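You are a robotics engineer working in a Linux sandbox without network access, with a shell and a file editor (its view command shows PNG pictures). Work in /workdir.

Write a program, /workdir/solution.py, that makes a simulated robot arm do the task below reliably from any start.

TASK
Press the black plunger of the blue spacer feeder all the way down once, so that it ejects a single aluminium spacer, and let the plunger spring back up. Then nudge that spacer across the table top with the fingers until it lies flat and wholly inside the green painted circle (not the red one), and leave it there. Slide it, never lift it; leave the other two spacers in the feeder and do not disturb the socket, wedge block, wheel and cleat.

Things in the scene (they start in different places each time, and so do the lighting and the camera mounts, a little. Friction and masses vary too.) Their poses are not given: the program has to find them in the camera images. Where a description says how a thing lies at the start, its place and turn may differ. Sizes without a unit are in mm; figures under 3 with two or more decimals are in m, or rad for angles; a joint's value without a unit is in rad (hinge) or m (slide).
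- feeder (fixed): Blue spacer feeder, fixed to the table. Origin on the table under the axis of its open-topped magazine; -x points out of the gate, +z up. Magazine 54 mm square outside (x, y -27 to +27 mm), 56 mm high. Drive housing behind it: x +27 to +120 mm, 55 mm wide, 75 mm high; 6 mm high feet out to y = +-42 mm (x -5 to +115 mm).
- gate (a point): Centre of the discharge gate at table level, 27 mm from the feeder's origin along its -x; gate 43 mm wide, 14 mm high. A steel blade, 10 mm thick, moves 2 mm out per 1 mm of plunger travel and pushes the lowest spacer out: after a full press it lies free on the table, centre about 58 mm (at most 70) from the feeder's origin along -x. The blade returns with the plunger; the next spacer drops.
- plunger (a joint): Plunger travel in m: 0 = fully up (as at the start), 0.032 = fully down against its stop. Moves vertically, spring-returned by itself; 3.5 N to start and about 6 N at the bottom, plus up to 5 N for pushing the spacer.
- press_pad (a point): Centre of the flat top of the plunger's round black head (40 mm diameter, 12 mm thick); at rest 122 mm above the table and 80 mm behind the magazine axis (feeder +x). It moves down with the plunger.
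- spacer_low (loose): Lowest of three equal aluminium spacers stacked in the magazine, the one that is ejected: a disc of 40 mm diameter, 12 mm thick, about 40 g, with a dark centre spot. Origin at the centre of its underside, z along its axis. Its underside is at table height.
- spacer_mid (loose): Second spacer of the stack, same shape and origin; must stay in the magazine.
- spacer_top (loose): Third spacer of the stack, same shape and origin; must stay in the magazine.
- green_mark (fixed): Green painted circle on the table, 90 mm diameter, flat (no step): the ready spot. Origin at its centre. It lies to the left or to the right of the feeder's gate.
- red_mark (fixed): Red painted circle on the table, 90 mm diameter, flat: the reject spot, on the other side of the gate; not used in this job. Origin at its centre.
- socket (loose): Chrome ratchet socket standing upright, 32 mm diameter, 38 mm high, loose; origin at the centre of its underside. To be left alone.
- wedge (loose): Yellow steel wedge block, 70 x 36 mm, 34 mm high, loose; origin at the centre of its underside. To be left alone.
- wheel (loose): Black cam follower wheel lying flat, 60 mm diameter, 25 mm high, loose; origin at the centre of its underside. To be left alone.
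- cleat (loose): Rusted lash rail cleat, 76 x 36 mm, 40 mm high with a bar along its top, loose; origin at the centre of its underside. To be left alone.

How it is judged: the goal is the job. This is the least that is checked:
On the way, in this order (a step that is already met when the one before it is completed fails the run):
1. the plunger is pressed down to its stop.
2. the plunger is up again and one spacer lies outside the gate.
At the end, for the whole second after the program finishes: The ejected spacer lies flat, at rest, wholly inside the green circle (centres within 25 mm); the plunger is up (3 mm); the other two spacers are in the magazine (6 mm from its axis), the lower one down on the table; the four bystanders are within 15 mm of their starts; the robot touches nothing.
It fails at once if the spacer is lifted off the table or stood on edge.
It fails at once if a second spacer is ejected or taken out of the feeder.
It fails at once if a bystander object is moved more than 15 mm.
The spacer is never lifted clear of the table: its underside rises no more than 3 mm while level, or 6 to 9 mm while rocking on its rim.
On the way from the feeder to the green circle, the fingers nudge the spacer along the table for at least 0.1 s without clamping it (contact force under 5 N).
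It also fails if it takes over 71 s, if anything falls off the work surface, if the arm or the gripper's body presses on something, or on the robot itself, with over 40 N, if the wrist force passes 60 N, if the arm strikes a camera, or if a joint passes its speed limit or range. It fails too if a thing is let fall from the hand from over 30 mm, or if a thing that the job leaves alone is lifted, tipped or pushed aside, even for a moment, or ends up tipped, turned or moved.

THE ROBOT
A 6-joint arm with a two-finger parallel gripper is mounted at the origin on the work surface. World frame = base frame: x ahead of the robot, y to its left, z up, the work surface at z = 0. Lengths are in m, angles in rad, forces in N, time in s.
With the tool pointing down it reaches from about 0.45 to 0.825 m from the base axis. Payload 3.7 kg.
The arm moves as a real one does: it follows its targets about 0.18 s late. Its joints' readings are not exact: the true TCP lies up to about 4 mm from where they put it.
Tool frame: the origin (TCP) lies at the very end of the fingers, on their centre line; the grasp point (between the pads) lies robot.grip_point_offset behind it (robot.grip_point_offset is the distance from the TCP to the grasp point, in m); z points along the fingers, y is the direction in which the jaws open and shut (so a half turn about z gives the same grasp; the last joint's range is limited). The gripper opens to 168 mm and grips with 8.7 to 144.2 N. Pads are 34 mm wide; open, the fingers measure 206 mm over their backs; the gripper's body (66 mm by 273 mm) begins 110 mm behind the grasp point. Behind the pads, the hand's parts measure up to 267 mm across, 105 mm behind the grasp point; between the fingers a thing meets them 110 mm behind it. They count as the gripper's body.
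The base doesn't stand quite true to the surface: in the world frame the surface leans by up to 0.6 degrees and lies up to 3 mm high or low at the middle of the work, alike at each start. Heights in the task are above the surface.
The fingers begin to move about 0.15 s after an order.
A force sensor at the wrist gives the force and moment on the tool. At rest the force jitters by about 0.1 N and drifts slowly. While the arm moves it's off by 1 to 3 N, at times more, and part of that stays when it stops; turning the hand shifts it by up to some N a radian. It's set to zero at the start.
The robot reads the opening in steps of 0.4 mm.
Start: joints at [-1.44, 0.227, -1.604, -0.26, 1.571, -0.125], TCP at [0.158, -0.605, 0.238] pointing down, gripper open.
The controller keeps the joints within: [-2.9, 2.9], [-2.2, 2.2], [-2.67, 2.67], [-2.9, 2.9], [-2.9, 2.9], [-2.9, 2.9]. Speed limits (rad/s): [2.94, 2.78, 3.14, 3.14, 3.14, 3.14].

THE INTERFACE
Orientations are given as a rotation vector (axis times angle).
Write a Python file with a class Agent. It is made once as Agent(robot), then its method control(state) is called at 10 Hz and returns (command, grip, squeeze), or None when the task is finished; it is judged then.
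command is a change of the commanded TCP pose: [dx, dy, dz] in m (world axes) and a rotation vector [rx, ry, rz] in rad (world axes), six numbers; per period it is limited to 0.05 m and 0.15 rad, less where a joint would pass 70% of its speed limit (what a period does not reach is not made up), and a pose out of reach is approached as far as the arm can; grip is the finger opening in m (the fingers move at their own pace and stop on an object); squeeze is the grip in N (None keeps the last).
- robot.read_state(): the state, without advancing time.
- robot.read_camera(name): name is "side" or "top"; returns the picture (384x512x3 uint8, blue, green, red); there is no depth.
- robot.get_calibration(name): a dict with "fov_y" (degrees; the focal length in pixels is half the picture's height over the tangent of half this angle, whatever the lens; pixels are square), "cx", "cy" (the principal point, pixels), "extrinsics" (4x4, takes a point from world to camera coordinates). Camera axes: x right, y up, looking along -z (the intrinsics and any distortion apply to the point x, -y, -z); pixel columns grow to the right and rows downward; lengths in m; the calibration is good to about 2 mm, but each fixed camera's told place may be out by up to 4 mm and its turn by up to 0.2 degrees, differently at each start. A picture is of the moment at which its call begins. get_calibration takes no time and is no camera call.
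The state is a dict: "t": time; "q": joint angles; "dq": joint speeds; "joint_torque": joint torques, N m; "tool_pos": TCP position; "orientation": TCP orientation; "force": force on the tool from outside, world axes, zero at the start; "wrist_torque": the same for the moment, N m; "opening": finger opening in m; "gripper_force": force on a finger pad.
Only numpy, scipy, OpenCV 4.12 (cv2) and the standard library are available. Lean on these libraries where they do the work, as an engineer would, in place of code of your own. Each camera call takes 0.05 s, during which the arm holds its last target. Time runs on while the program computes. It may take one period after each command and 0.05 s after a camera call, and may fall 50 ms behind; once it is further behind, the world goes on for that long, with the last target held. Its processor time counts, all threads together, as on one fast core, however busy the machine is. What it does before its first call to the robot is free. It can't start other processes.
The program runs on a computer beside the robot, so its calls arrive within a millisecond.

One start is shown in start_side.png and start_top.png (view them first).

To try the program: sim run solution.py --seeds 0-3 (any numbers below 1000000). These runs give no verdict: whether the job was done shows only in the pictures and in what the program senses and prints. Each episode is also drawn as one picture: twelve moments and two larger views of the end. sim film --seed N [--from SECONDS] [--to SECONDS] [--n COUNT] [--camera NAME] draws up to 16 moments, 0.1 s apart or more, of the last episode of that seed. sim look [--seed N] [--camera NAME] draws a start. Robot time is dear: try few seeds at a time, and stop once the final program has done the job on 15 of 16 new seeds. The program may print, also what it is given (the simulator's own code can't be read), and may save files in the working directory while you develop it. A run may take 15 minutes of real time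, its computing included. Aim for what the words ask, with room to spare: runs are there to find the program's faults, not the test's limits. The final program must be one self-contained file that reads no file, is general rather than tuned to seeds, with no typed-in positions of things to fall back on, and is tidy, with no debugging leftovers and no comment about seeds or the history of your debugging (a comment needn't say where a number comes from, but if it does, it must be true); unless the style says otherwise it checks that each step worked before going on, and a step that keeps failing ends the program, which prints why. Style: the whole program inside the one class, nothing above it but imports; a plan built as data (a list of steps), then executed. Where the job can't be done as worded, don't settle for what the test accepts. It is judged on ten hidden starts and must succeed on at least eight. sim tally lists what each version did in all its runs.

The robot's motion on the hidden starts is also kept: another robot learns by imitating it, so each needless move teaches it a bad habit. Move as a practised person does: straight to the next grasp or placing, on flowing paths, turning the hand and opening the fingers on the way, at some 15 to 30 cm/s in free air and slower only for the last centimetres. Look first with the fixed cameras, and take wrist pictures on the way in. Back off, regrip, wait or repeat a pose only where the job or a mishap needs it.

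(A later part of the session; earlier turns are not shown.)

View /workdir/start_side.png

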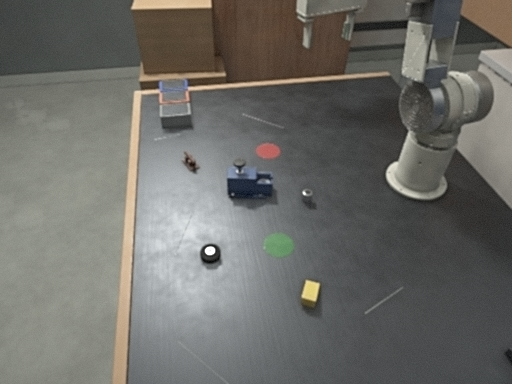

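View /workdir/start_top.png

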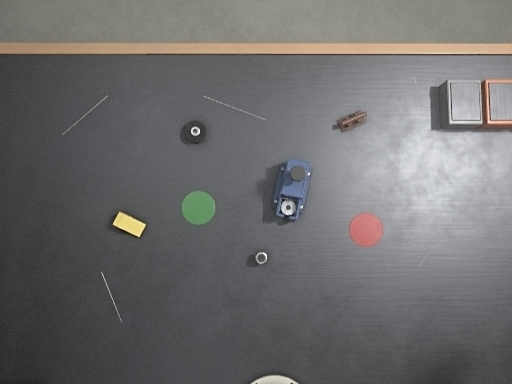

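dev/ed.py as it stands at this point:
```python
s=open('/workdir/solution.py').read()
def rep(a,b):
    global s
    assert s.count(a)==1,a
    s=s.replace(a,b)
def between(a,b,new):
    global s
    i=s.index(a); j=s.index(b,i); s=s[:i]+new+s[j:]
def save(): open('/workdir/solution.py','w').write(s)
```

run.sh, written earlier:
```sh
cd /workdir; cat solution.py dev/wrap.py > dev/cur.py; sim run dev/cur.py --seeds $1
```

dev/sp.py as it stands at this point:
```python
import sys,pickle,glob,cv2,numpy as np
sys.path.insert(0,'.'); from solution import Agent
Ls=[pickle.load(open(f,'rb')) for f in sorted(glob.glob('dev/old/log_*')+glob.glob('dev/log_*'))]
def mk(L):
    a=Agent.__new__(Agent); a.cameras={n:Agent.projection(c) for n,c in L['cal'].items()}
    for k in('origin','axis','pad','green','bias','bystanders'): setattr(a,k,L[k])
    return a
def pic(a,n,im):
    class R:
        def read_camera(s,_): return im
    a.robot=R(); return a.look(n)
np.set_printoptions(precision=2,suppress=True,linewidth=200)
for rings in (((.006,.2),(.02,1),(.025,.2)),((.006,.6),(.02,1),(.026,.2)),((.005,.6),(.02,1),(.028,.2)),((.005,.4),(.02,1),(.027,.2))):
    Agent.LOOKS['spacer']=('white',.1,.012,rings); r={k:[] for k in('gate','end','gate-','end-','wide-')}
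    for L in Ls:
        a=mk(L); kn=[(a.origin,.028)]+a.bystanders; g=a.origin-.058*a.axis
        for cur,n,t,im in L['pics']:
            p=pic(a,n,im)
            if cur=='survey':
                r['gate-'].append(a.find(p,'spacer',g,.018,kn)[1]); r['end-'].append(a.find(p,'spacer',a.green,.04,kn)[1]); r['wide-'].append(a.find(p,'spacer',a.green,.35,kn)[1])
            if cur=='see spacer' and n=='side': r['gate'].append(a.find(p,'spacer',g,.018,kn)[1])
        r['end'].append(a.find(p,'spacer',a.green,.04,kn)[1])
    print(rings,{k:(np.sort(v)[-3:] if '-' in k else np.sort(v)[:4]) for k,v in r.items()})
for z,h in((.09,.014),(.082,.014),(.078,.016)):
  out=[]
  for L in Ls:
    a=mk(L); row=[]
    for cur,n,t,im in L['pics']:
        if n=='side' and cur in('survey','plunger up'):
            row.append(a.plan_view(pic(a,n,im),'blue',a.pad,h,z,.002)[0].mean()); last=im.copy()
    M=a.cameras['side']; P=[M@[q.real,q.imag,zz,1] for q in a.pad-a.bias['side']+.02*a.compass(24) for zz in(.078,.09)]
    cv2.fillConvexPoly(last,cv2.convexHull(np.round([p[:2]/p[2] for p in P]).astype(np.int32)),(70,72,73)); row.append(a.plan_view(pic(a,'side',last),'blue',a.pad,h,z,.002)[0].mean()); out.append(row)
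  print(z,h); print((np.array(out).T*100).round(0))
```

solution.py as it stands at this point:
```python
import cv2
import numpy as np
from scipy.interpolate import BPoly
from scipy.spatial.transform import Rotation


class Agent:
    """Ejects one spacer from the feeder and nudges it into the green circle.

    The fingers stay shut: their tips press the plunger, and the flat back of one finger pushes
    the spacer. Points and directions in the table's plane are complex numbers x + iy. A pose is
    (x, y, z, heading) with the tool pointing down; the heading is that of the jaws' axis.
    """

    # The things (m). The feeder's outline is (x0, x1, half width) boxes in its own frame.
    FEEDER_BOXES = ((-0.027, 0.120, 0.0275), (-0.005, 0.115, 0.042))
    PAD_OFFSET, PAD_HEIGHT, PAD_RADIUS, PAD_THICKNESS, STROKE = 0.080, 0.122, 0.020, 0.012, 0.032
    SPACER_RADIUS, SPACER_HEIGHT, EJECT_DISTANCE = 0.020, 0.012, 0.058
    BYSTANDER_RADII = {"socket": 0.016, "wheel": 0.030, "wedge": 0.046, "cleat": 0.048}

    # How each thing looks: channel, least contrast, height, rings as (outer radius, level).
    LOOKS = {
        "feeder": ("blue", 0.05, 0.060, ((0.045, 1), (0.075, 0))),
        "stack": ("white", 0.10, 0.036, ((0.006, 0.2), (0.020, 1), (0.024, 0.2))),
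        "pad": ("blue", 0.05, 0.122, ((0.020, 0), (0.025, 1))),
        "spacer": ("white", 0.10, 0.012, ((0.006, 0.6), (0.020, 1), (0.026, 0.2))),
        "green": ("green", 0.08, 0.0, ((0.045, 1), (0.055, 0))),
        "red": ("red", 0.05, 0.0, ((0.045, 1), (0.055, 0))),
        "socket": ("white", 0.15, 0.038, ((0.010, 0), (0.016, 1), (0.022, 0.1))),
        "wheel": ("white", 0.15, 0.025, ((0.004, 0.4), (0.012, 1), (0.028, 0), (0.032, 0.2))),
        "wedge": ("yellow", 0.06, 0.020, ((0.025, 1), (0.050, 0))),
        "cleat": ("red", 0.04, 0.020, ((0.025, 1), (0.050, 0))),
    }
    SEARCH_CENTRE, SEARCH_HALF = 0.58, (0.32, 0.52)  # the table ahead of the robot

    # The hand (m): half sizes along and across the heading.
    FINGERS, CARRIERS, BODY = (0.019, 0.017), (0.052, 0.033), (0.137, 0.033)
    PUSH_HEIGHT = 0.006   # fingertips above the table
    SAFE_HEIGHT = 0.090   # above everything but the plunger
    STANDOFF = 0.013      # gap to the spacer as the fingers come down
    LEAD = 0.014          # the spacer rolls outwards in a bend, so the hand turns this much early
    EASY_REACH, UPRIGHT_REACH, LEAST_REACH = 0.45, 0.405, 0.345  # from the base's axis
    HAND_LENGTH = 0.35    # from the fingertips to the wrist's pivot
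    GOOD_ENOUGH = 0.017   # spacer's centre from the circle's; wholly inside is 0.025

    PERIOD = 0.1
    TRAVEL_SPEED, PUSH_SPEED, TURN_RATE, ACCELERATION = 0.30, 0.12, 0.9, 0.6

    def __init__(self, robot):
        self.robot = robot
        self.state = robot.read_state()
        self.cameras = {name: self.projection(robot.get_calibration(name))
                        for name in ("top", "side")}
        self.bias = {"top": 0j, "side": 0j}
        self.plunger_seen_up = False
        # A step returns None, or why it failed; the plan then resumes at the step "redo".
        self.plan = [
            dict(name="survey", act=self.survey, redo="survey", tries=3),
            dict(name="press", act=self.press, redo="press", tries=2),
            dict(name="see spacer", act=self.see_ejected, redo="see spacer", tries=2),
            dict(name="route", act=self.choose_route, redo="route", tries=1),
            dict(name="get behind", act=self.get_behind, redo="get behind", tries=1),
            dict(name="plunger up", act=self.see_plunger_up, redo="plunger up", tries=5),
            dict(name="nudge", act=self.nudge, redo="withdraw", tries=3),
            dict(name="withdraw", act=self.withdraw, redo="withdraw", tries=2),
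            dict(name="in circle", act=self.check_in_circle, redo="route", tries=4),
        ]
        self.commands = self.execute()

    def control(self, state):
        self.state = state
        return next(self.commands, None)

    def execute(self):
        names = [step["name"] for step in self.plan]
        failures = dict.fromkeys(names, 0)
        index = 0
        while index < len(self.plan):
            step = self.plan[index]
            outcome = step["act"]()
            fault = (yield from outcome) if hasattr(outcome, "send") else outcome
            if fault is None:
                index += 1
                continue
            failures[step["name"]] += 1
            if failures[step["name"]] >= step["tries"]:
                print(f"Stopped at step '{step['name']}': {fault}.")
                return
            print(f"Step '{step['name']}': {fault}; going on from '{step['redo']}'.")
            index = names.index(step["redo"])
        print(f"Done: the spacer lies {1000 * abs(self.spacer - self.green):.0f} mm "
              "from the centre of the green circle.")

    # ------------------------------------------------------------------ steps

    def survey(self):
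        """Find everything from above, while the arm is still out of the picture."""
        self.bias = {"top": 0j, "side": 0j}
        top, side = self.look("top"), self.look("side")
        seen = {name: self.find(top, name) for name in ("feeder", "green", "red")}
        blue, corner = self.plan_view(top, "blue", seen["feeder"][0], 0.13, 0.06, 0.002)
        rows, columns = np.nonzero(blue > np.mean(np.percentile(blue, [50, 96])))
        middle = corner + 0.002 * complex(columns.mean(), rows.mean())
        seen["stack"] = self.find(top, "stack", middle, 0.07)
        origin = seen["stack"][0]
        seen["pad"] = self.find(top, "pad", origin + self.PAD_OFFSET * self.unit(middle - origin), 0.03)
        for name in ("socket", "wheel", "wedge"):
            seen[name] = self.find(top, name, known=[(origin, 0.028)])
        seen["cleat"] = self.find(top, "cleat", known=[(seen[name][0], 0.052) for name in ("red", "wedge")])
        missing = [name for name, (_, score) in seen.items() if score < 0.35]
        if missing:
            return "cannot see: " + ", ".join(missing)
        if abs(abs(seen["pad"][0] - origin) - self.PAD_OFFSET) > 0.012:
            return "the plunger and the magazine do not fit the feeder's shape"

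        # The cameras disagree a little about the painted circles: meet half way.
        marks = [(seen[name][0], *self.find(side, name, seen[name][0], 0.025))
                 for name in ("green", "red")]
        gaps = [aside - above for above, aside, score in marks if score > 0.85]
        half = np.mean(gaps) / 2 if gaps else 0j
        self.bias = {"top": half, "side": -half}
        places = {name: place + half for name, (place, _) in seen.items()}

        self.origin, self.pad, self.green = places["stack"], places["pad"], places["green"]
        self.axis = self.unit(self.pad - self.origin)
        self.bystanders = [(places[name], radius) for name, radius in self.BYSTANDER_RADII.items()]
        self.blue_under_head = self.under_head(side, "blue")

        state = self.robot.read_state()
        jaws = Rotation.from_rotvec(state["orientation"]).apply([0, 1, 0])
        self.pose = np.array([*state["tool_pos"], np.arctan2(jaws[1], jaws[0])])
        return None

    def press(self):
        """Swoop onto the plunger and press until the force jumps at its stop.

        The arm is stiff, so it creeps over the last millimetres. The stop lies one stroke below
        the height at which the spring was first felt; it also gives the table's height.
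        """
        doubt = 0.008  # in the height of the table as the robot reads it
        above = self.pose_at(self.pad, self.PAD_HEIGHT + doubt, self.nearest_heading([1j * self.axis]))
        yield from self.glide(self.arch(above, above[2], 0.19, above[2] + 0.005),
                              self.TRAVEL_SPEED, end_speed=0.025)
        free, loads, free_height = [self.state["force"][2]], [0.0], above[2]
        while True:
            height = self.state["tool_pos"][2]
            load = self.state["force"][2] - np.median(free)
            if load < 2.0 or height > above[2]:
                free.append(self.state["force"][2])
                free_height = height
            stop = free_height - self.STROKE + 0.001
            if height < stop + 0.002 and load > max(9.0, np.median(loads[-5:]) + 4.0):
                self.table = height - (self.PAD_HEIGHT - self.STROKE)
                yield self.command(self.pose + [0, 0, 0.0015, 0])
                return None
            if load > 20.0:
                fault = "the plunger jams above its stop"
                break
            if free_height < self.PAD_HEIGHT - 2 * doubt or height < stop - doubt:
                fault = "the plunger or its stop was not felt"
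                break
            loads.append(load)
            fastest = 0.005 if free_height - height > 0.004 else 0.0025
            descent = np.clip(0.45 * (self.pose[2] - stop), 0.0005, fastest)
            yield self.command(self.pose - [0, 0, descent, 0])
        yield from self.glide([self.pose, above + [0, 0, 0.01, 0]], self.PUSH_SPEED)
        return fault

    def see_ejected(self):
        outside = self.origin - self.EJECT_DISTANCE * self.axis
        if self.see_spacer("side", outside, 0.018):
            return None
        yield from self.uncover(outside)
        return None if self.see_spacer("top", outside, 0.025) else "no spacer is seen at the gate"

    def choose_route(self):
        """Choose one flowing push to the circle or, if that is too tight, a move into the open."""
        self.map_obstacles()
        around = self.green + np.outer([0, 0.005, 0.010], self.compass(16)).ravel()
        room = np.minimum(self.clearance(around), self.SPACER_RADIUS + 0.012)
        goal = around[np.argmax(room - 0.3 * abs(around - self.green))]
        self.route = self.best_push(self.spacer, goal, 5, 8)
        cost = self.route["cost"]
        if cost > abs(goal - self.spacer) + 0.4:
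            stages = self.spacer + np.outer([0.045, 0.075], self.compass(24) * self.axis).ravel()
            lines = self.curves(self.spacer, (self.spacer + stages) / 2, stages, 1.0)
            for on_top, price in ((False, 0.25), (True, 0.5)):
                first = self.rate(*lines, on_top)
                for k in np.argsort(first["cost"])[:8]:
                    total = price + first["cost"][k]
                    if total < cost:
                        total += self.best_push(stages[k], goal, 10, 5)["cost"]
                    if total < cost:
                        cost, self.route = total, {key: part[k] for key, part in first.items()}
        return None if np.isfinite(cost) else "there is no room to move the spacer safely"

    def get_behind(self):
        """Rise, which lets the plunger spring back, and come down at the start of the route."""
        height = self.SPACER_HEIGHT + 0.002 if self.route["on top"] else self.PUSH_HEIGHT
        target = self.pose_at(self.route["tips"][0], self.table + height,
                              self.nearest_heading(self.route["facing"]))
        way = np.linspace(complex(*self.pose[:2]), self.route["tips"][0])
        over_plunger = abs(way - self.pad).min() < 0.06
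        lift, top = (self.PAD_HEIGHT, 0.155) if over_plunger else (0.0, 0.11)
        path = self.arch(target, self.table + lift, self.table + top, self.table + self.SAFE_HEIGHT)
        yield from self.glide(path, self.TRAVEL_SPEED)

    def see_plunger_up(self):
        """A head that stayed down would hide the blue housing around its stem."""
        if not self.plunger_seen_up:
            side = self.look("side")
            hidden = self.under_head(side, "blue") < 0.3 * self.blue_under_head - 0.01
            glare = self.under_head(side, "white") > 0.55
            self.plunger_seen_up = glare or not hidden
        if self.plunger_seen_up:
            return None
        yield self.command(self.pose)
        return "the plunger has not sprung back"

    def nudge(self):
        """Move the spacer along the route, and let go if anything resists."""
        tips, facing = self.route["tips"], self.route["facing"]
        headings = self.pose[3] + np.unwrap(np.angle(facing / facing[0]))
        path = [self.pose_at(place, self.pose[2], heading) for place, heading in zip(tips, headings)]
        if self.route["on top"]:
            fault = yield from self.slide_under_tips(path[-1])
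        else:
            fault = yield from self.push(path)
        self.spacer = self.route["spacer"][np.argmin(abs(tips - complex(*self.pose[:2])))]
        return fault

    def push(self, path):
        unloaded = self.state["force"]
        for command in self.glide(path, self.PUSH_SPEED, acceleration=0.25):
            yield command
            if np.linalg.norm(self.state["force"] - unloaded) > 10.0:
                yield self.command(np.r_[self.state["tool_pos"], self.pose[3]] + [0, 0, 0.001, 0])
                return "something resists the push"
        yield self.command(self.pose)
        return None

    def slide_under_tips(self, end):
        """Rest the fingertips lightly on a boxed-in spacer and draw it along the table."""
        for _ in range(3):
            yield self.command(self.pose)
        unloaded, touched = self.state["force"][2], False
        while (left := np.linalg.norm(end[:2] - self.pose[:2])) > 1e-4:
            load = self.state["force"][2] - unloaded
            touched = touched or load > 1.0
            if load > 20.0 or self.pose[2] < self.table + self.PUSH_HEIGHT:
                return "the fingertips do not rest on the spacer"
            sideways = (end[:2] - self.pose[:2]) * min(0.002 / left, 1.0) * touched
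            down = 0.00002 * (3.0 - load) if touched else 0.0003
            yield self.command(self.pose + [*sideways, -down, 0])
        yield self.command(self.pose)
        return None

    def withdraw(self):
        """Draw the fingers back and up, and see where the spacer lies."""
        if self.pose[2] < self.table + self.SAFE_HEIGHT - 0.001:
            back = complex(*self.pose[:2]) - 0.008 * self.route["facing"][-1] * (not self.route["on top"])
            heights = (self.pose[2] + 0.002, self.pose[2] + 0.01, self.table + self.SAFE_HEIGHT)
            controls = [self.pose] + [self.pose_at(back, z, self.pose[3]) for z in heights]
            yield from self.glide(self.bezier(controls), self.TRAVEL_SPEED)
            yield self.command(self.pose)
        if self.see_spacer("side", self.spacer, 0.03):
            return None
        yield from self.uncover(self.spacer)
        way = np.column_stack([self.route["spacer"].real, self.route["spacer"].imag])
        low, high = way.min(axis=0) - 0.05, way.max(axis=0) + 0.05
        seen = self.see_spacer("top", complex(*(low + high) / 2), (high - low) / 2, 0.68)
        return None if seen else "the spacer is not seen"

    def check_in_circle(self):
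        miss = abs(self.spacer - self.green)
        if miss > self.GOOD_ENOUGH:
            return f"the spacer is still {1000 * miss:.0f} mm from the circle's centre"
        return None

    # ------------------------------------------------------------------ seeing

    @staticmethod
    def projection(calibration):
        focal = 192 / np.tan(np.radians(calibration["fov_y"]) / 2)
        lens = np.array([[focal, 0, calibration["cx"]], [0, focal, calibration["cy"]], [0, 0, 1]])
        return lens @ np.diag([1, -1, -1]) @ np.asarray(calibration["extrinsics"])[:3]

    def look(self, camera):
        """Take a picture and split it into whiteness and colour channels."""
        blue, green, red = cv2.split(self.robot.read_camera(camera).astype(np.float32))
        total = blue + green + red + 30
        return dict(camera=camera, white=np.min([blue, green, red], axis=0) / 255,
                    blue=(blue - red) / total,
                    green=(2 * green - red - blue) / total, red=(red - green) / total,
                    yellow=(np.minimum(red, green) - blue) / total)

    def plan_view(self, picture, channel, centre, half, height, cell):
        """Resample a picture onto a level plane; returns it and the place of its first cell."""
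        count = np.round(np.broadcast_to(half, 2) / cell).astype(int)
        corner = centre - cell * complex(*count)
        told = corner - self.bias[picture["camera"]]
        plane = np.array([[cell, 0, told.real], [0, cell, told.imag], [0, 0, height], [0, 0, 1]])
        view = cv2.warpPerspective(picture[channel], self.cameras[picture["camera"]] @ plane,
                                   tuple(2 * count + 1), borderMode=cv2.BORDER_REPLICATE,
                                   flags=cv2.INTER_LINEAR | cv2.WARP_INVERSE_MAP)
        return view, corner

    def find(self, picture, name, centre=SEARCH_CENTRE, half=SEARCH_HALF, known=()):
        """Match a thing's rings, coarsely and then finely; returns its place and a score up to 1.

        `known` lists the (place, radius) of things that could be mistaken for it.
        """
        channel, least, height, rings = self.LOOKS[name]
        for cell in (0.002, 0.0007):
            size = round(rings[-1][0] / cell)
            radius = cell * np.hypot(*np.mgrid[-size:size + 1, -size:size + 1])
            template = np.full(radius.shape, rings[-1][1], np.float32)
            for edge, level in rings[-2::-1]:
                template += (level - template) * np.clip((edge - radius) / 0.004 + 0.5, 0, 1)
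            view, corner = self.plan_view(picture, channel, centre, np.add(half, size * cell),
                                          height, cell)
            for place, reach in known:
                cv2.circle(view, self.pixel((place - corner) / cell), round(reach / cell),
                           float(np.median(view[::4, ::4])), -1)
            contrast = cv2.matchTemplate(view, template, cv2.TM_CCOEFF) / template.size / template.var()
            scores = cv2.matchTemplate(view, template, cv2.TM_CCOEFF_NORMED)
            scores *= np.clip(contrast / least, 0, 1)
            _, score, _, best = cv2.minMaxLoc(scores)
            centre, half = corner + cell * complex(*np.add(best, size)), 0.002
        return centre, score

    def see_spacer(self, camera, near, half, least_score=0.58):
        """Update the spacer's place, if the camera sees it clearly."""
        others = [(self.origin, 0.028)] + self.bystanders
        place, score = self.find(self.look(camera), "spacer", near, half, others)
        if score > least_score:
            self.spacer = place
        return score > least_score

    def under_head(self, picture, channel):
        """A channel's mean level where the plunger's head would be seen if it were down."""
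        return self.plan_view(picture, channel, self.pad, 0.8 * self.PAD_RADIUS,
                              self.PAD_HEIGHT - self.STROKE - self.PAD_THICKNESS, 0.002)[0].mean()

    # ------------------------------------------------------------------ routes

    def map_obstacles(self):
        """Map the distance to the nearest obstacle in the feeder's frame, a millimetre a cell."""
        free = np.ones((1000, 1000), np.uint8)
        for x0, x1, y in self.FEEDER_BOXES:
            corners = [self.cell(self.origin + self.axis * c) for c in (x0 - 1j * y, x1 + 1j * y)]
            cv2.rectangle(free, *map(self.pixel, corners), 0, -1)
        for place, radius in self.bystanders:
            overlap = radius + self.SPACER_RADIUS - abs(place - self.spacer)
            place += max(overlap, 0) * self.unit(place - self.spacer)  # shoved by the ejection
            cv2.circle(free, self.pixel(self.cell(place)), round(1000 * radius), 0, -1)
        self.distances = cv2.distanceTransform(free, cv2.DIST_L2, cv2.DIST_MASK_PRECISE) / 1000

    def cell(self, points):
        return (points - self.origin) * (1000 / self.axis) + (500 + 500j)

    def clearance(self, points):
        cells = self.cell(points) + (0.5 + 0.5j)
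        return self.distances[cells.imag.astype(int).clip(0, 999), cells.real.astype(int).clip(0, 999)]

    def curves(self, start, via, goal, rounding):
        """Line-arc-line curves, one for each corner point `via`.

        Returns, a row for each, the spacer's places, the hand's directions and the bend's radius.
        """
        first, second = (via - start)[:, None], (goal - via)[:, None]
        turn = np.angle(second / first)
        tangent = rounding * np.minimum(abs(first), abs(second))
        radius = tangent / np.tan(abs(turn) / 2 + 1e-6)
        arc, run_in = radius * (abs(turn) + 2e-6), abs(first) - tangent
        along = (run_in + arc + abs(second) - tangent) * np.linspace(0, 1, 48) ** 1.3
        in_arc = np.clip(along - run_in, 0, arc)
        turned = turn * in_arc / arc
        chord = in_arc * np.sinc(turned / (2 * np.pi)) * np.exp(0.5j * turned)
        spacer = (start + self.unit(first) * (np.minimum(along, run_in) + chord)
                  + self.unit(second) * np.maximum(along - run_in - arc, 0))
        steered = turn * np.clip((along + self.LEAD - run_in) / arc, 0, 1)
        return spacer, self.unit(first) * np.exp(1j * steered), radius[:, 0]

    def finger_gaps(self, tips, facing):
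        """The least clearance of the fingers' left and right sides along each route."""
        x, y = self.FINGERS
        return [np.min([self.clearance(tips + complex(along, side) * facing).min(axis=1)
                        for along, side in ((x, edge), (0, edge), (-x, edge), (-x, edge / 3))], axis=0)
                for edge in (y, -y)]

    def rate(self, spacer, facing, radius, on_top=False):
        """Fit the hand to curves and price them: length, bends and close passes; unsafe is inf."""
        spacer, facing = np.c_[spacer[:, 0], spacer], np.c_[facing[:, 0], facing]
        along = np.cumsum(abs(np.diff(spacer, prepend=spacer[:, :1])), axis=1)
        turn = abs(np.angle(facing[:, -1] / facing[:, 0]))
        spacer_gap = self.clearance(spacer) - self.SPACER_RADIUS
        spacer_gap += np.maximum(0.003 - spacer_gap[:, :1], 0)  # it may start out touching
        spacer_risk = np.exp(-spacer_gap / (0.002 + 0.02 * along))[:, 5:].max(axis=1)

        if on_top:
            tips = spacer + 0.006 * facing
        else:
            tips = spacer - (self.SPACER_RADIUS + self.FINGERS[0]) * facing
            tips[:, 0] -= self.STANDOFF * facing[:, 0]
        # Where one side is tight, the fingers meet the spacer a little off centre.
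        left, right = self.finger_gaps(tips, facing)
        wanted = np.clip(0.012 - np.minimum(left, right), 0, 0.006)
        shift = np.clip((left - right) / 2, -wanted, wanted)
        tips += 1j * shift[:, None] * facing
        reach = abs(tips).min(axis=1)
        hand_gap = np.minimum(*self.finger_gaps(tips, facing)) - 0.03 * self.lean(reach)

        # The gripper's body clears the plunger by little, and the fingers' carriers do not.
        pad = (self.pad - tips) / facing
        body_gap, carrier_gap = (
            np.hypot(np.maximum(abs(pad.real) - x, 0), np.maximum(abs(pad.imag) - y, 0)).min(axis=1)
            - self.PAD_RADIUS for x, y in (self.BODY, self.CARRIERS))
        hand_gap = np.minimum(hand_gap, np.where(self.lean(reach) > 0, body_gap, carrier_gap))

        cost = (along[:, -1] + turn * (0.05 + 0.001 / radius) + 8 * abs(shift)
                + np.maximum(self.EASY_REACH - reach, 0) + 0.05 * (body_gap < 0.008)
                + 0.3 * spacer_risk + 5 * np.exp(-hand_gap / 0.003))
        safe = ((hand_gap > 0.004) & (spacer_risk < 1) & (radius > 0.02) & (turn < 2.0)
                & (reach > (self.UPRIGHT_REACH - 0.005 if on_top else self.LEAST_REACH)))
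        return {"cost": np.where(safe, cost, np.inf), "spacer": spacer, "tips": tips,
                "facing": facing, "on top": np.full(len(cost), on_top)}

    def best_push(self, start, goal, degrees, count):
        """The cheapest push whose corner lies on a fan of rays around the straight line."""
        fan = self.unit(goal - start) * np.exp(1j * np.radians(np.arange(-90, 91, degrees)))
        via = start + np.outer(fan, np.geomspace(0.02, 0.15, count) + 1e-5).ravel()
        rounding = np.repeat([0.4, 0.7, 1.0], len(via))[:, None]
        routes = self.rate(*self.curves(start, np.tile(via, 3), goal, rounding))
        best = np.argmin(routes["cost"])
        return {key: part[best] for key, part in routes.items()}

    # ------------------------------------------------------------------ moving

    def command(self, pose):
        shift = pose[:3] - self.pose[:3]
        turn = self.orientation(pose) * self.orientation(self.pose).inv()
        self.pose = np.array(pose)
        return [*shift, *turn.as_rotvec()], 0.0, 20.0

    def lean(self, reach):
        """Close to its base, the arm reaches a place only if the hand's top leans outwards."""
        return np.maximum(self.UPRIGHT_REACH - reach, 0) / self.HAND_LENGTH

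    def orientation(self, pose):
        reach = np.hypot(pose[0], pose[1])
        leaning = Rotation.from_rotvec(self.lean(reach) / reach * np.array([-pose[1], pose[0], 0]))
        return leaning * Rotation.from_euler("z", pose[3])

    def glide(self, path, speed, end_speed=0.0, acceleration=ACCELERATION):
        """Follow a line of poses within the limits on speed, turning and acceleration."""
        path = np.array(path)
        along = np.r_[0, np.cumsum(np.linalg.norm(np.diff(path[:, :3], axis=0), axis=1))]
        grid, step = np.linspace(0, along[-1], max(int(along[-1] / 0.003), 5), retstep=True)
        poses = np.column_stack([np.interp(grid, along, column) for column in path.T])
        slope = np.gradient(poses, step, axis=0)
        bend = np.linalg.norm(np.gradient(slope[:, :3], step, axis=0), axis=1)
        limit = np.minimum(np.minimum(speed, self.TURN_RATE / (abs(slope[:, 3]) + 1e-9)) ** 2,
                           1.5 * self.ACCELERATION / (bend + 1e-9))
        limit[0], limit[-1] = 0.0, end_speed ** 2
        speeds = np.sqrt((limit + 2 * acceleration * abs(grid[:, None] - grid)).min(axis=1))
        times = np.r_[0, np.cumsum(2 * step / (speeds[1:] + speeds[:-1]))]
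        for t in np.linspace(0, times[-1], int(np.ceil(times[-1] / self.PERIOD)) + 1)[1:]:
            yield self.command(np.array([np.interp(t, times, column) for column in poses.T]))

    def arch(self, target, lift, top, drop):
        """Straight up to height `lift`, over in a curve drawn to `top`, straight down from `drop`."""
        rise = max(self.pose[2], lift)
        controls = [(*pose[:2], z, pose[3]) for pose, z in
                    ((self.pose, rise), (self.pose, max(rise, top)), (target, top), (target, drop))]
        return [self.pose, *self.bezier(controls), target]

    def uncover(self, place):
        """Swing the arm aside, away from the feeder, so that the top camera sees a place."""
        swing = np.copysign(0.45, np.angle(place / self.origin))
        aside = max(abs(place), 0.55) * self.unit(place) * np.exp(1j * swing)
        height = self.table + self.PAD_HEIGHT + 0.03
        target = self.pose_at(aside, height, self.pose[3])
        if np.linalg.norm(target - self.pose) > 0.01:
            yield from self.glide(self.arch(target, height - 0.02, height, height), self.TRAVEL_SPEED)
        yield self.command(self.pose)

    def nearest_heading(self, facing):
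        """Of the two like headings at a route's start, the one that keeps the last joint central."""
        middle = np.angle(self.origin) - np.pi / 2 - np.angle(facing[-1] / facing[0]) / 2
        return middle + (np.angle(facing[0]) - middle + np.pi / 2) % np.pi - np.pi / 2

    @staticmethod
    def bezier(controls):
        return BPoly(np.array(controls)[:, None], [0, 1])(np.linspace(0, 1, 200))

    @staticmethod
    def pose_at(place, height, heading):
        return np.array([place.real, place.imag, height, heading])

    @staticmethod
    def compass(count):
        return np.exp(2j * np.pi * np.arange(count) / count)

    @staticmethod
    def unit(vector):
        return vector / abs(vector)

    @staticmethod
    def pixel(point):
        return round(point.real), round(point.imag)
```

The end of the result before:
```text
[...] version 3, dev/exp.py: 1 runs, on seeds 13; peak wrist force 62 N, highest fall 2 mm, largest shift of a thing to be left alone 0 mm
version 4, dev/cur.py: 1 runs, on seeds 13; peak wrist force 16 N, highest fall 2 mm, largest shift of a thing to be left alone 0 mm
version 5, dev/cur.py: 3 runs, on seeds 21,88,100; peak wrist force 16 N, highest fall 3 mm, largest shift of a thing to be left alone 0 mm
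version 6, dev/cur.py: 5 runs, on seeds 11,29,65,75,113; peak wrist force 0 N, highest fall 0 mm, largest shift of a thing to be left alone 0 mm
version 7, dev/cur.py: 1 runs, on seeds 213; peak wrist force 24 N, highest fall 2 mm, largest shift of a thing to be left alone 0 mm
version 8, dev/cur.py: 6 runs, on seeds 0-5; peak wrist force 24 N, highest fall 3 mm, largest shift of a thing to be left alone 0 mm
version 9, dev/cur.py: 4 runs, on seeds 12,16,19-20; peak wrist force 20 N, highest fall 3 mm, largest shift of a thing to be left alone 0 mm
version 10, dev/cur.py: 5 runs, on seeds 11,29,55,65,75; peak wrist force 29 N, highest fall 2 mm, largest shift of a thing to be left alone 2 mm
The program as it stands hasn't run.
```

```bash
cd /workdir/dev; python3 - <<'E'
from ed import *
between("    # The things (m).","    PAD_OFFSET,",'''    # The things (m). The feeder's magazine, housing, feet and plunger are boxes in its own
    # frame: (x0, x1, half width, height).
    FEEDER_BOXES = ((-0.027, 0.027, 0.027, 0.056), (0.027, 0.120, 0.0275, 0.075),
                    (-0.005, 0.115, 0.042, 0.006), (0.060, 0.100, 0.020, 0.122))
''')
rep("for x0, x1, y in self.FEEDER_BOXES:","for x0, x1, y, _ in self.FEEDER_BOXES:")
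rep("        yield from self.uncover(outside)\n","        yield from self.move_and_settle(self.way_aside(self.pose, outside))\n")
between("    def withdraw","        way = np.column_stack",'''    def withdraw(self):
        """Draw the fingers back and up, and see where the spacer lies."""
        path = [self.pose]
        if self.pose[2] < self.table + self.SAFE_HEIGHT - 0.001:
            back = complex(*self.pose[:2])
            if not self.route["on top"]:
                back -= 0.008 * self.route["facing"][-1]
            heights = (self.pose[2] + 0.002, self.pose[2] + 0.01, self.table + self.SAFE_HEIGHT)
            path = self.bezier(path + [self.pose_at(back, z, self.pose[3]) for z in heights])
        if not self.behind_feeder(self.spacer):
            yield from self.move_and_settle(path)
            if self.see_spacer("side", self.spacer, 0.03, 0.65):
                return None
            path = [self.pose]
        yield from self.move_and_settle([*path, *self.way_aside(path[-1], self.spacer)])
''')
rep("least_score=0.58):","least_score):")
rep('outside, 0.018):','outside, 0.018, 0.55):')
rep('return None if self.see_spacer("top", outside, 0.025) else "no spacer is seen at the gate"','seen = self.see_spacer("top", outside, 0.025, 0.6)\n        return None if seen else "no spacer is seen outside the gate"')
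rep("    def under_head",'''    def behind_feeder(self, place):
        """Whether the feeder hides a spacer at this place from the side camera."""
        eye = np.linalg.solve(self.cameras["side"][:, :3], -self.cameras["side"][:, 3])
        heights = np.linspace(self.SPACER_HEIGHT, self.PAD_HEIGHT)
        sight = place + (complex(*eye[:2]) - place) * (heights - heights[0]) / (eye[2] - heights[0])
        sight = (sight - self.origin) / self.axis
        margin = 0.7 * self.SPACER_RADIUS
        return any(np.any((x0 - margin < sight.real) & (sight.real < x1 + margin)
                          & (abs(sight.imag) < y + margin) & (heights < top))
                   for x0, x1, y, top in self.FEEDER_BOXES)

    def under_head''')
between("    def arch(","    def nearest_heading",'''    def move_and_settle(self, path):
        if np.linalg.norm(path[-1] - self.pose) > 0.005:
            yield from self.glide(path, self.TRAVEL_SPEED)
        yield self.command(self.pose)

    def arch(self, start, target, lift, top, drop):
        """Straight up to height `lift`, over in a curve drawn to `top`, straight down from `drop`."""
        rise = max(start[2], lift)
        controls = [(*pose[:2], z, pose[3]) for pose, z in
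                    ((start, rise), (start, max(rise, top)), (target, top), (target, drop))]
        return [start, *self.bezier(controls), target]

    def way_aside(self, start, place):
        """A swing away from the feeder that shows a place to the top camera."""
        swing = np.copysign(0.4, np.angle(place / self.origin))
        aside = max(abs(place), 0.55) * self.unit(place) * np.exp(1j * swing)
        height = self.table + self.PAD_HEIGHT + 0.03
        return self.arch(start, self.pose_at(aside, height, start[3]), height - 0.03, height, height)

''')
rep("self.arch(above, above[2], 0.19,","self.arch(self.pose, above, above[2], 0.19,")
rep("path = self.arch(target, self.table + lift, self.table + top, self.table + self.SAFE_HEIGHT)","path = self.arch(self.pose, target, *(self.table + z for z in (lift, top, self.SAFE_HEIGHT)))")
save()
E
cd ..; for s in 11 355 175 212; do sh dev/run.sh $s | grep -v "printed\|survey 0\|^1 run\|blue\|white"; done; sim tally | tail -2
```

```text
seed 11: ran (17.05 s, 0.05 s of it while the program computed)
  peaks (forces smoothed over 0.04 s; joint_speed as a share of its limit): {'wrist_N': 20.06, 'joint_speed': 0.36}
    see spacer side score 0.79 in feeder frame (-55.6+1.4j) off expected (2.7+0.7j)
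    route len 75 turn 0 reach 416 top 0 handgap 7
    withdraw side score 0.94 in feeder frame (-59.8-73.4j) off expected (-4+1.3j)
    Step 'in circle': the spacer is still 135 mm from the circle's centre; going on from 'route'.
    route len 136 turn 13 reach 356 top 0 handgap 21
    withdraw top score 0.88 in feeder frame (76.8-80j) off expected (65.3-22.7j)
    Done: the spacer lies 2 mm from the centre of the green circle.
    table -1.8 at (0.538-0.105j) bias (4-1.4j) padlen 79.9
    max force {'press': 10.3, 'get behind': 20.4, 'nudge': 1.8, 'withdraw': 4.8, 'in circle': 0.6}
seed 11 drawn, picture: /workdir/pics/film_29_11.png
seed 355: ran (19.5 s)
  peaks (forces smoothed over 0.04 s; joint_speed as a share of its limit): {'wrist_N': 25.72, 'joint_speed': 0.37}
    see spacer side score 0.92 in feeder frame (-58+0.7j) off expected 0.7j
    route len 75 turn 0 reach 409 top 1 handgap 14
    withdraw side score 0.96 in feeder frame (-59.3+52.9j) off expected (-2-22.7j)
    Step 'in circle': the spacer is still 166 mm from the circle's centre; going on from 'route'.
    route len 166 turn -0 reach 382 top 0 handgap 23
    withdraw side score 0.94 in feeder frame (19.6+201j) off expected (-0.7+2.7j)
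    Done: the spacer lies 3 mm from the centre of the green circle.
    table -2.2 at (0.546-0.002j) bias (0.5+0j) padlen 80.0
    max force {'press': 17.9, 'get behind': 26.3, 'nudge': 12.9, 'withdraw': 7.7, 'in circle': 1.6}
seed 355 drawn, picture: /workdir/pics/film_30_355.png
seed 175: ran (21.0 s)
  peaks (forces smoothed over 0.04 s; joint_speed as a share of its limit): {'wrist_N': 19.11, 'joint_speed': 0.34}
    see spacer side score 0.84 in feeder frame (-56.6+2.5j) off expected (2+2j)
    route len 75 turn 0 reach 407 top 1 handgap 6
    withdraw side score 0.95 in feeder frame (-105.7+49j) off expected (2-7.3j)
    Step 'in circle': the spacer is still 221 mm from the circle's centre; going on from 'route'.
    route len 228 turn 34 reach 373 top 0 handgap 21
    withdraw side score 0.96 in feeder frame (-82.8+268.2j) off expected -0.7j
    Done: the spacer lies 1 mm from the centre of the green circle.
    table -1.8 at (0.574-0.091j) bias (3.3+2j) padlen 79.0
    max force {'press': 10.3, 'get behind': 19.7, 'nudge': 10.7, 'withdraw': 2.8, 'in circle': 1.6}
seed 175 drawn, picture: /workdir/pics/film_31_175.png
seed 212: ran (22.3 s)
  peaks (forces smoothed over 0.04 s; joint_speed as a share of its limit): {'wrist_N': 22.47, 'joint_speed': 0.36}
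    see spacer side score 0.55 in feeder frame (-57+5.9j) off expected (-0.1+6j)
    route len 75 turn 0 reach 407 top 1 handgap 6
    withdraw side score 0.95 in feeder frame (-105.7-45.9j) off expected (4+2j)
    Step 'in circle': the spacer is still 331 mm from the circle's centre; going on from 'route'.
    route len 361 turn -69 reach 356 top 0 handgap 26
    withdraw side score 0.90 in feeder frame (63.8+242.3j) off expected (-2+4j)
    Done: the spacer lies 4 mm from the centre of the green circle.
    table -2.0 at (0.572-0.021j) bias (1.2+3j) padlen 79.6
    max force {'press': 14.5, 'get behind': 23.3, 'nudge': 11.1, 'withdraw': 3.1, 'in circle': 1.5}
seed 212 drawn, picture: /workdir/pics/film_32_212.png
version 11, dev/cur.py: 4 runs, on seeds 11,175,212,355; peak wrist force 26 N, highest fall 2 mm, largest shift of a thing to be left alone 17 mm
The program as it stands hasn't run.
```

```bash
cd /workdir; cat > dev/sock.py <<'E'
exec(open('dev/sp.py').read().split('for rings')[0])
rows=[]
for L in Ls[-4:]:
    a=mk(L); s0=a.bystanders[0][0]; f=lambda p:np.round((p-a.origin)/a.axis*1e3,1); print('socket',f(s0)); row=[]
    for cur,n,t,im in L['pics']:
        if n!='side': continue
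        p=pic(a,n,im); r=a.find(p,'socket',s0,.022); print('  ',cur,round(t,1),f(r[0]),round(r[1],2))
        v=a.plan_view(p,'white',s0,.06,.038,.0004)[0]; v=np.clip(v*300,0,255).astype(np.uint8); cv2.circle(v,(150,150),40,255,1); row.append(v)
    rows.append(np.hstack((row+[row[0]*0]*5)[:5]))
cv2.imwrite('dev/z.png',np.vstack(rows))
L=Ls[-3]
for c,t,p,f,q,_ in L['ticks']:
    if c=='nudge' and t<13: print('%.1f'%t,(p*1e3).round(2).tolist(),round(q[2]*1e3,2),f.round(1).tolist())
E
python3 dev/sock.py
```

View /workdir/dev/z.png

```text
socket (-265.3-70.8j)
   survey 0.0 (-262.9-69.5j) 0.64
   see spacer 6.3 (-263.6-69.6j) 0.66
   plunger up 8.0 (-263.6-69.6j) 0.67
   withdraw 12.8 (-246.6-66.1j) 0.0
socket (-81-76.9j)
   survey 0.0 (-80.2-75.7j) 0.65
   see spacer 6.3 (-80.9-75.6j) 0.58
   plunger up 8.0 (-103.6-62.2j) 0.18
   withdraw 12.1 (-99.6-56.7j) 0.1
socket (-212.6-79j)
   survey 0.0 (-211.2-76.5j) 0.65
   see spacer 6.5 (-211-77.2j) 0.66
   plunger up 8.2 (-211.7-77.4j) 0.62
   withdraw 12.1 (-239.4-69.9j) 0.28
socket (-55.3+71j)
   survey 0.0 (-54.7+73.1j) 0.73
   see spacer 5.6 (-54.7+73.1j) 0.74
   plunger up 7.3 (-54.7+73.1j) 0.69
   withdraw 12.8 (-54.7+73.1j) 0.72
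   withdraw 17.6 (-54.7+73.1j) 0.73
8.0 [444.29, -5.97, 13.95] 3.8 [-0.7, 1.0, -2.2]
8.1 [444.11, -5.95, 5.41] 3.8 [-0.9, 0.8, -0.5]
8.2 [445.33, -5.97, 5.67] 3.8 [-0.9, 0.1, -0.1]
8.3 [445.36, -4.23, 6.02] 3.8 [-1.1, 0.2, 1.0]
8.4 [443.65, -0.18, 5.63] 3.8 [-0.5, 0.7, -0.1]
8.5 [439.98, 4.64, 5.21] 3.8 [-1.0, 1.0, 0.8]
8.6 [435.23, 8.77, 5.2] 3.8 [0.0, 0.8, 1.3]
8.7 [430.26, 12.54, 5.33] 3.8 [-0.0, 0.2, 0.2]
8.8 [425.38, 16.56, 5.4] 3.8 [-0.2, 1.1, -0.0]
8.9 [420.75, 20.99, 5.4] 3.8 [0.0, -0.6, 0.6]
9.0 [416.51, 25.82, 5.4] 3.8 [-0.9, 1.1, 0.1]
9.1 [412.69, 30.99, 5.39] 3.8 [-0.8, 1.2, -0.3]
9.2 [409.34, 36.48, 5.39] 3.8 [-1.5, 0.8, -1.2]
9.3 [406.46, 42.24, 5.39] 3.8 [-0.4, 0.8, -1.6]
9.4 [404.13, 48.24, 5.39] 3.8 [0.5, 1.0, -0.3]
9.5 [402.34, 54.42, 5.39] 3.8 [0.6, 0.6, -0.2]
9.6 [401.08, 60.74, 5.39] 3.8 [0.2, 1.1, 0.4]
9.7 [400.2, 67.36, 5.46] 3.8 [-0.7, -1.1, -0.6]
9.8 [401.54, 74.7, 5.84] 3.8 [-0.2, -0.0, -0.4]
9.9 [406.43, 82.46, 6.08] 3.8 [-0.0, 1.0, -0.7]
10.0 [413.81, 90.16, 6.04] 3.8 [-0.1, 2.0, -0.4]
10.1 [422.26, 97.74, 5.82] 3.8 [0.8, 0.7, 1.0]
10.2 [430.97, 105.28, 5.67] 3.8 [0.5, 1.0, 0.2]
10.3 [439.9, 112.83, 5.67] 3.8 [-0.4, 0.7, 0.1]
10.4 [448.88, 120.39, 5.68] 3.8 [0.3, 0.1, 1.0]
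10.5 [457.87, 127.94, 5.69] 3.8 [-0.5, -0.1, -0.5]
10.6 [466.87, 135.5, 5.7] 3.8 [-0.4, 0.8, -0.4]
10.7 [475.86, 143.05, 5.71] 3.8 [-1.2, 0.2, 0.3]
10.8 [484.82, 150.57, 5.72] 3.8 [0.5, 0.3, -0.5]
10.9 [493.31, 157.76, 5.69] 3.8 [-0.0, -0.0, -0.6]
11.0 [500.58, 163.99, 5.57] 3.8 [0.4, 1.0, 0.0]
11.1 [506.23, 168.71, 5.29] 3.8 [0.1, 0.7, 0.2]
```

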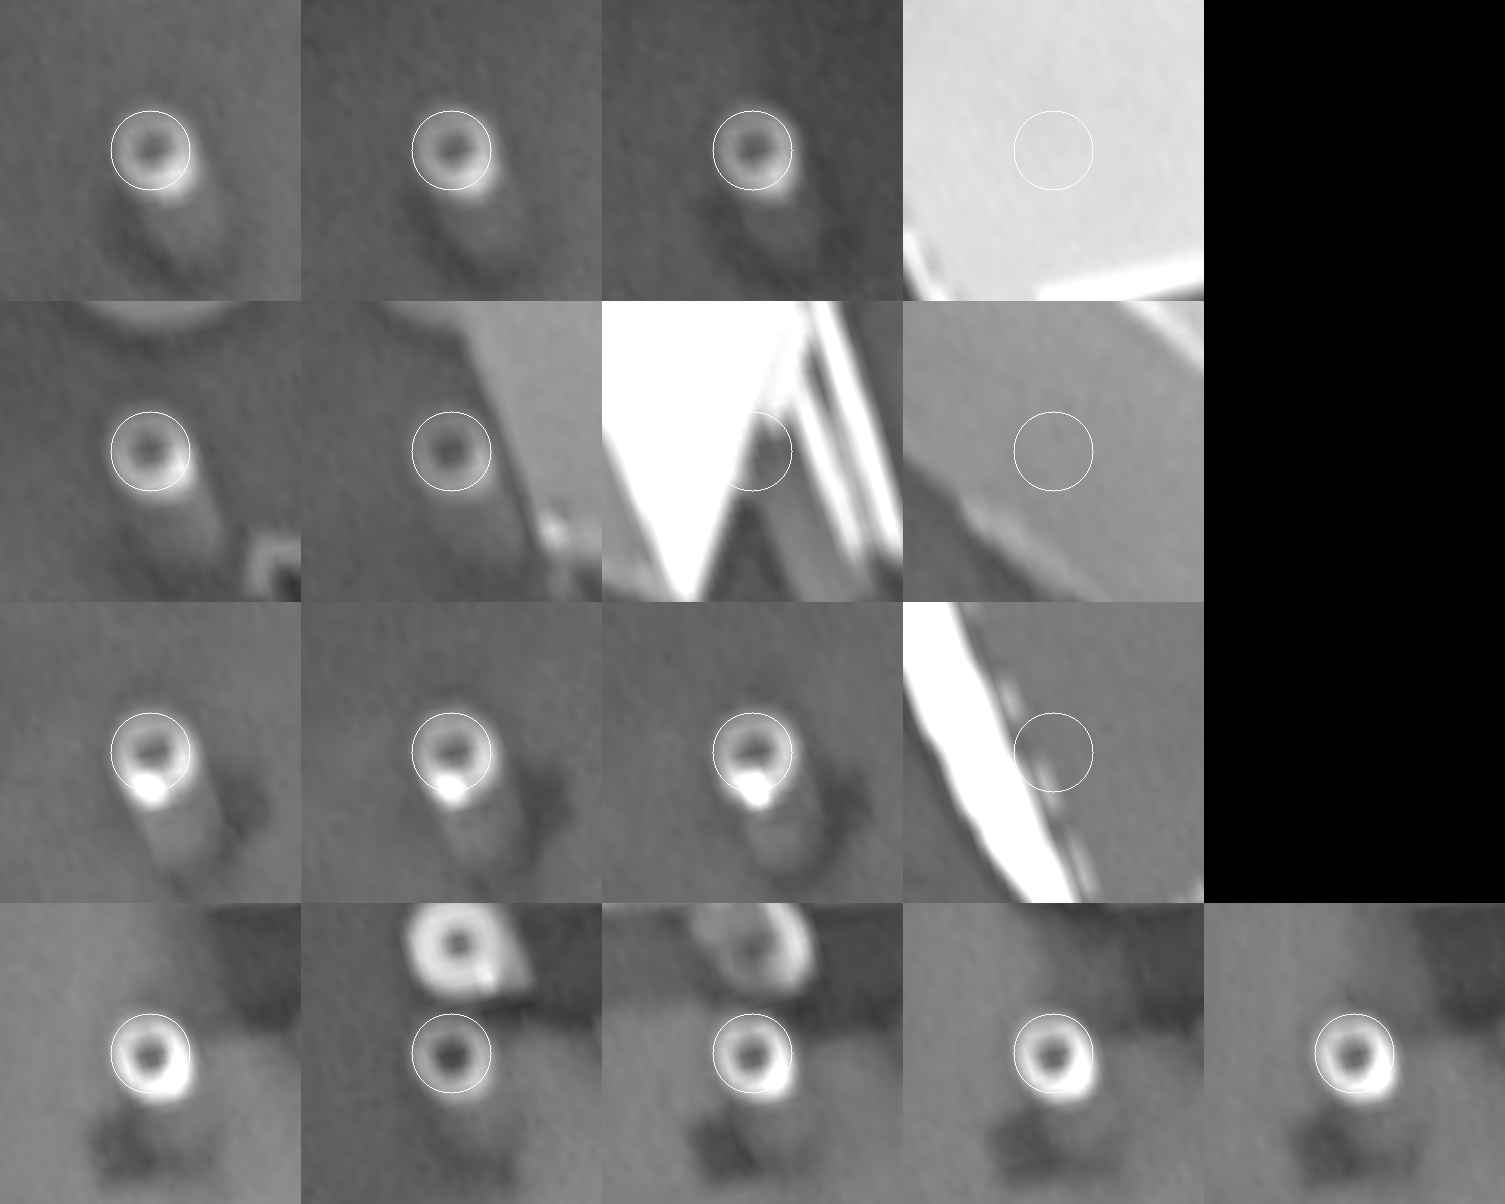

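```bash
cd /workdir; sed -i "s/glob.glob('dev\/log_\*'))\]/glob.glob('dev\/log_*'),key=lambda f:f[-17:])]/" dev/sp.py; python3 dev/sock.py
```

View /workdir/dev/z.png

```text
socket (-92.2+0.9j)
   survey 0.0 (-93.4+2.6j) 0.68
   see spacer 5.2 (-96.1+2.6j) 0.71
   plunger up 7.0 (-87+21.7j) 0.01
   withdraw 9.3 (-95.5+2.8j) 0.75
socket (-78.4-59.9j)
   survey 0.0 (-78.5-57.9j) 0.63
   see spacer 5.6 (-79.2-57.9j) 0.62
   plunger up 7.3 (-86.4-60.8j) 0.08
   withdraw 13.7 (-77.7-58.5j) 0.45
   withdraw 18.1 (-102.2-69.3j) 0.29
socket (-85.4-20.6j)
   survey 0.0 (-85.2-18.5j) 0.62
   see spacer 5.3 (-85.9-18.7j) 0.59
   plunger up 7.2 (-88.5-19.4j) 0.24
   withdraw 13.6 (-102.7-12.9j) 0.39
   withdraw 19.6 (-63.4-20j) 0.32
socket (-71.2+16.6j)
   survey 0.0 (-70.9+17.9j) 0.62
   see spacer 5.5 (-85.3+24j) 0.56
   plunger up 7.5 (-86.6+24.9j) 0.3
   withdraw 13.7 (-85.9+24.7j) 0.49
   withdraw 20.9 (-76.4+17.6j) 0.11
7.3 [406.78, 10.51, 21.32] 11.84 [0.1, 0.5, -1.8]
7.5 [406.44, 10.55, 12.94] 11.84 [0.2, 1.2, -1.3]
7.6 [408.1, 10.1, 13.28] 11.84 [0.2, 0.4, 0.3]
7.7 [409.4, 9.67, 14.27] 11.54 [0.4, 0.6, 0.3]
7.8 [409.58, 9.48, 14.3] 11.24 [0.0, 0.9, -0.1]
7.9 [409.26, 9.45, 13.66] 10.94 [-0.4, 0.8, -0.0]
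8.0 [408.84, 9.48, 12.85] 10.64 [-0.3, 0.8, 0.2]
8.1 [408.61, 9.5, 12.24] 10.34 [0.2, 1.1, 0.7]
8.2 [408.54, 9.5, 11.83] 10.04 [-0.0, 1.0, 0.3]
8.3 [408.52, 9.5, 11.5] 9.74 [0.0, 0.8, 0.2]
8.4 [408.5, 9.44, 11.19] 9.44 [0.2, 0.6, 0.1]
8.5 [408.49, 9.41, 10.87] 9.14 [0.3, 0.9, -0.0]
8.6 [408.48, 9.39, 10.56] 8.84 [0.4, 0.9, 0.1]
8.7 [408.47, 9.37, 10.26] 8.54 [-0.1, 0.7, 0.1]
8.8 [408.46, 9.36, 9.95] 8.24 [0.2, 0.6, 0.3]
8.9 [408.77, 9.29, 9.91] 8.33 [-1.3, 1.4, 7.7]
9.0 [409.07, 9.21, 9.89] 8.52 [-2.5, 1.7, 12.6]
9.1 [409.12, 9.24, 9.89] 8.67 [0.2, -2.3, 10.9]
9.2 [409.06, 10.66, 9.89] 8.8 [0.2, -1.2, 10.0]
9.3 [409.0, 12.62, 9.88] 8.94 [0.0, -1.4, 10.3]
9.4 [408.98, 14.63, 9.87] 9.1 [-0.3, -1.5, 11.3]
9.5 [408.93, 16.65, 9.87] 9.23 [0.4, -0.2, 9.8]
9.6 [408.8, 18.69, 9.87] 9.33 [0.3, -0.5, 8.3]
9.7 [408.67, 20.74, 9.87] 9.39 [0.0, -0.2, 6.2]
9.8 [408.58, 22.77, 9.87] 9.45 [1.1, -0.4, 6.3]
9.9 [408.53, 24.79, 9.86] 9.51 [0.5, -0.4, 6.0]
10.0 [408.5, 26.81, 9.86] 9.53 [-0.0, -0.1, 4.7]
10.1 [408.52, 28.99, 9.86] 9.53 [-0.1, 0.6, 3.0]
10.2 [408.54, 31.56, 9.88] 9.48 [0.9, 1.4, 0.8]
10.3 [408.71, 33.88, 10.0] 9.41 [0.7, 0.9, 0.0]
10.4 [409.12, 35.95, 10.3] 9.35 [0.7, 0.9, 0.1]
10.5 [409.52, 37.96, 10.6] 9.28 [0.2, 0.6, -0.4]
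10.6 [409.77, 39.96, 10.72] 9.22 [0.1, 1.0, 0.7]
10.7 [409.74, 41.98, 10.51] 9.16 [-0.1, 0.9, -0.1]
10.8 [409.68, 44.0, 10.27] 9.09 [0.4, 0.5, 0.0]
10.9 [409.71, 46.0, 10.14] 9.03 [0.1, 0.8, 0.0]
11.0 [409.77, 48.0, 10.06] 8.96 [0.4, 0.8, -0.0]
11.1 [409.85, 50.01, 10.0] 8.9 [0.0, 0.8, 0.1]
11.2 [409.91, 52.01, 9.93] 8.83 [0.6, 0.6, -0.1]
11.3 [409.98, 54.0, 9.86] 8.75 [-0.1, 1.2, -0.6]
11.4 [410.1, 55.99, 9.83] 8.69 [0.0, 0.2, 0.3]
11.5 [410.25, 57.98, 9.81] 8.66 [0.3, 0.5, 1.5]
11.6 [410.38, 59.97, 9.8] 8.64 [0.8, -0.5, 2.6]
11.7 [410.5, 61.96, 9.78] 8.64 [0.2, -0.2, 2.9]
11.8 [410.59, 63.96, 9.77] 8.65 [0.1, -0.0, 4.1]
11.9 [410.65, 65.95, 9.76] 8.69 [-0.1, 0.1, 4.9]
12.0 [410.71, 67.95, 9.75] 8.72 [0.5, 0.2, 5.0]
12.1 [410.75, 69.96, 9.75] 8.76 [0.7, 0.1, 5.4]
12.2 [410.76, 71.96, 9.74] 8.79 [0.2, 0.0, 4.8]
12.3 [410.77, 73.97, 9.74] 8.83 [0.9, 0.2, 5.1]
12.4 [410.78, 75.97, 9.73] 8.86 [0.3, -0.2, 4.8]
12.5 [410.8, 77.97, 9.73] 8.88 [0.5, -0.3, 4.5]
12.6 [410.82, 79.98, 9.73] 8.91 [0.3, 0.2, 4.5]
12.7 [410.84, 81.93, 9.73] 8.91 [0.1, 0.0, 4.3]
```

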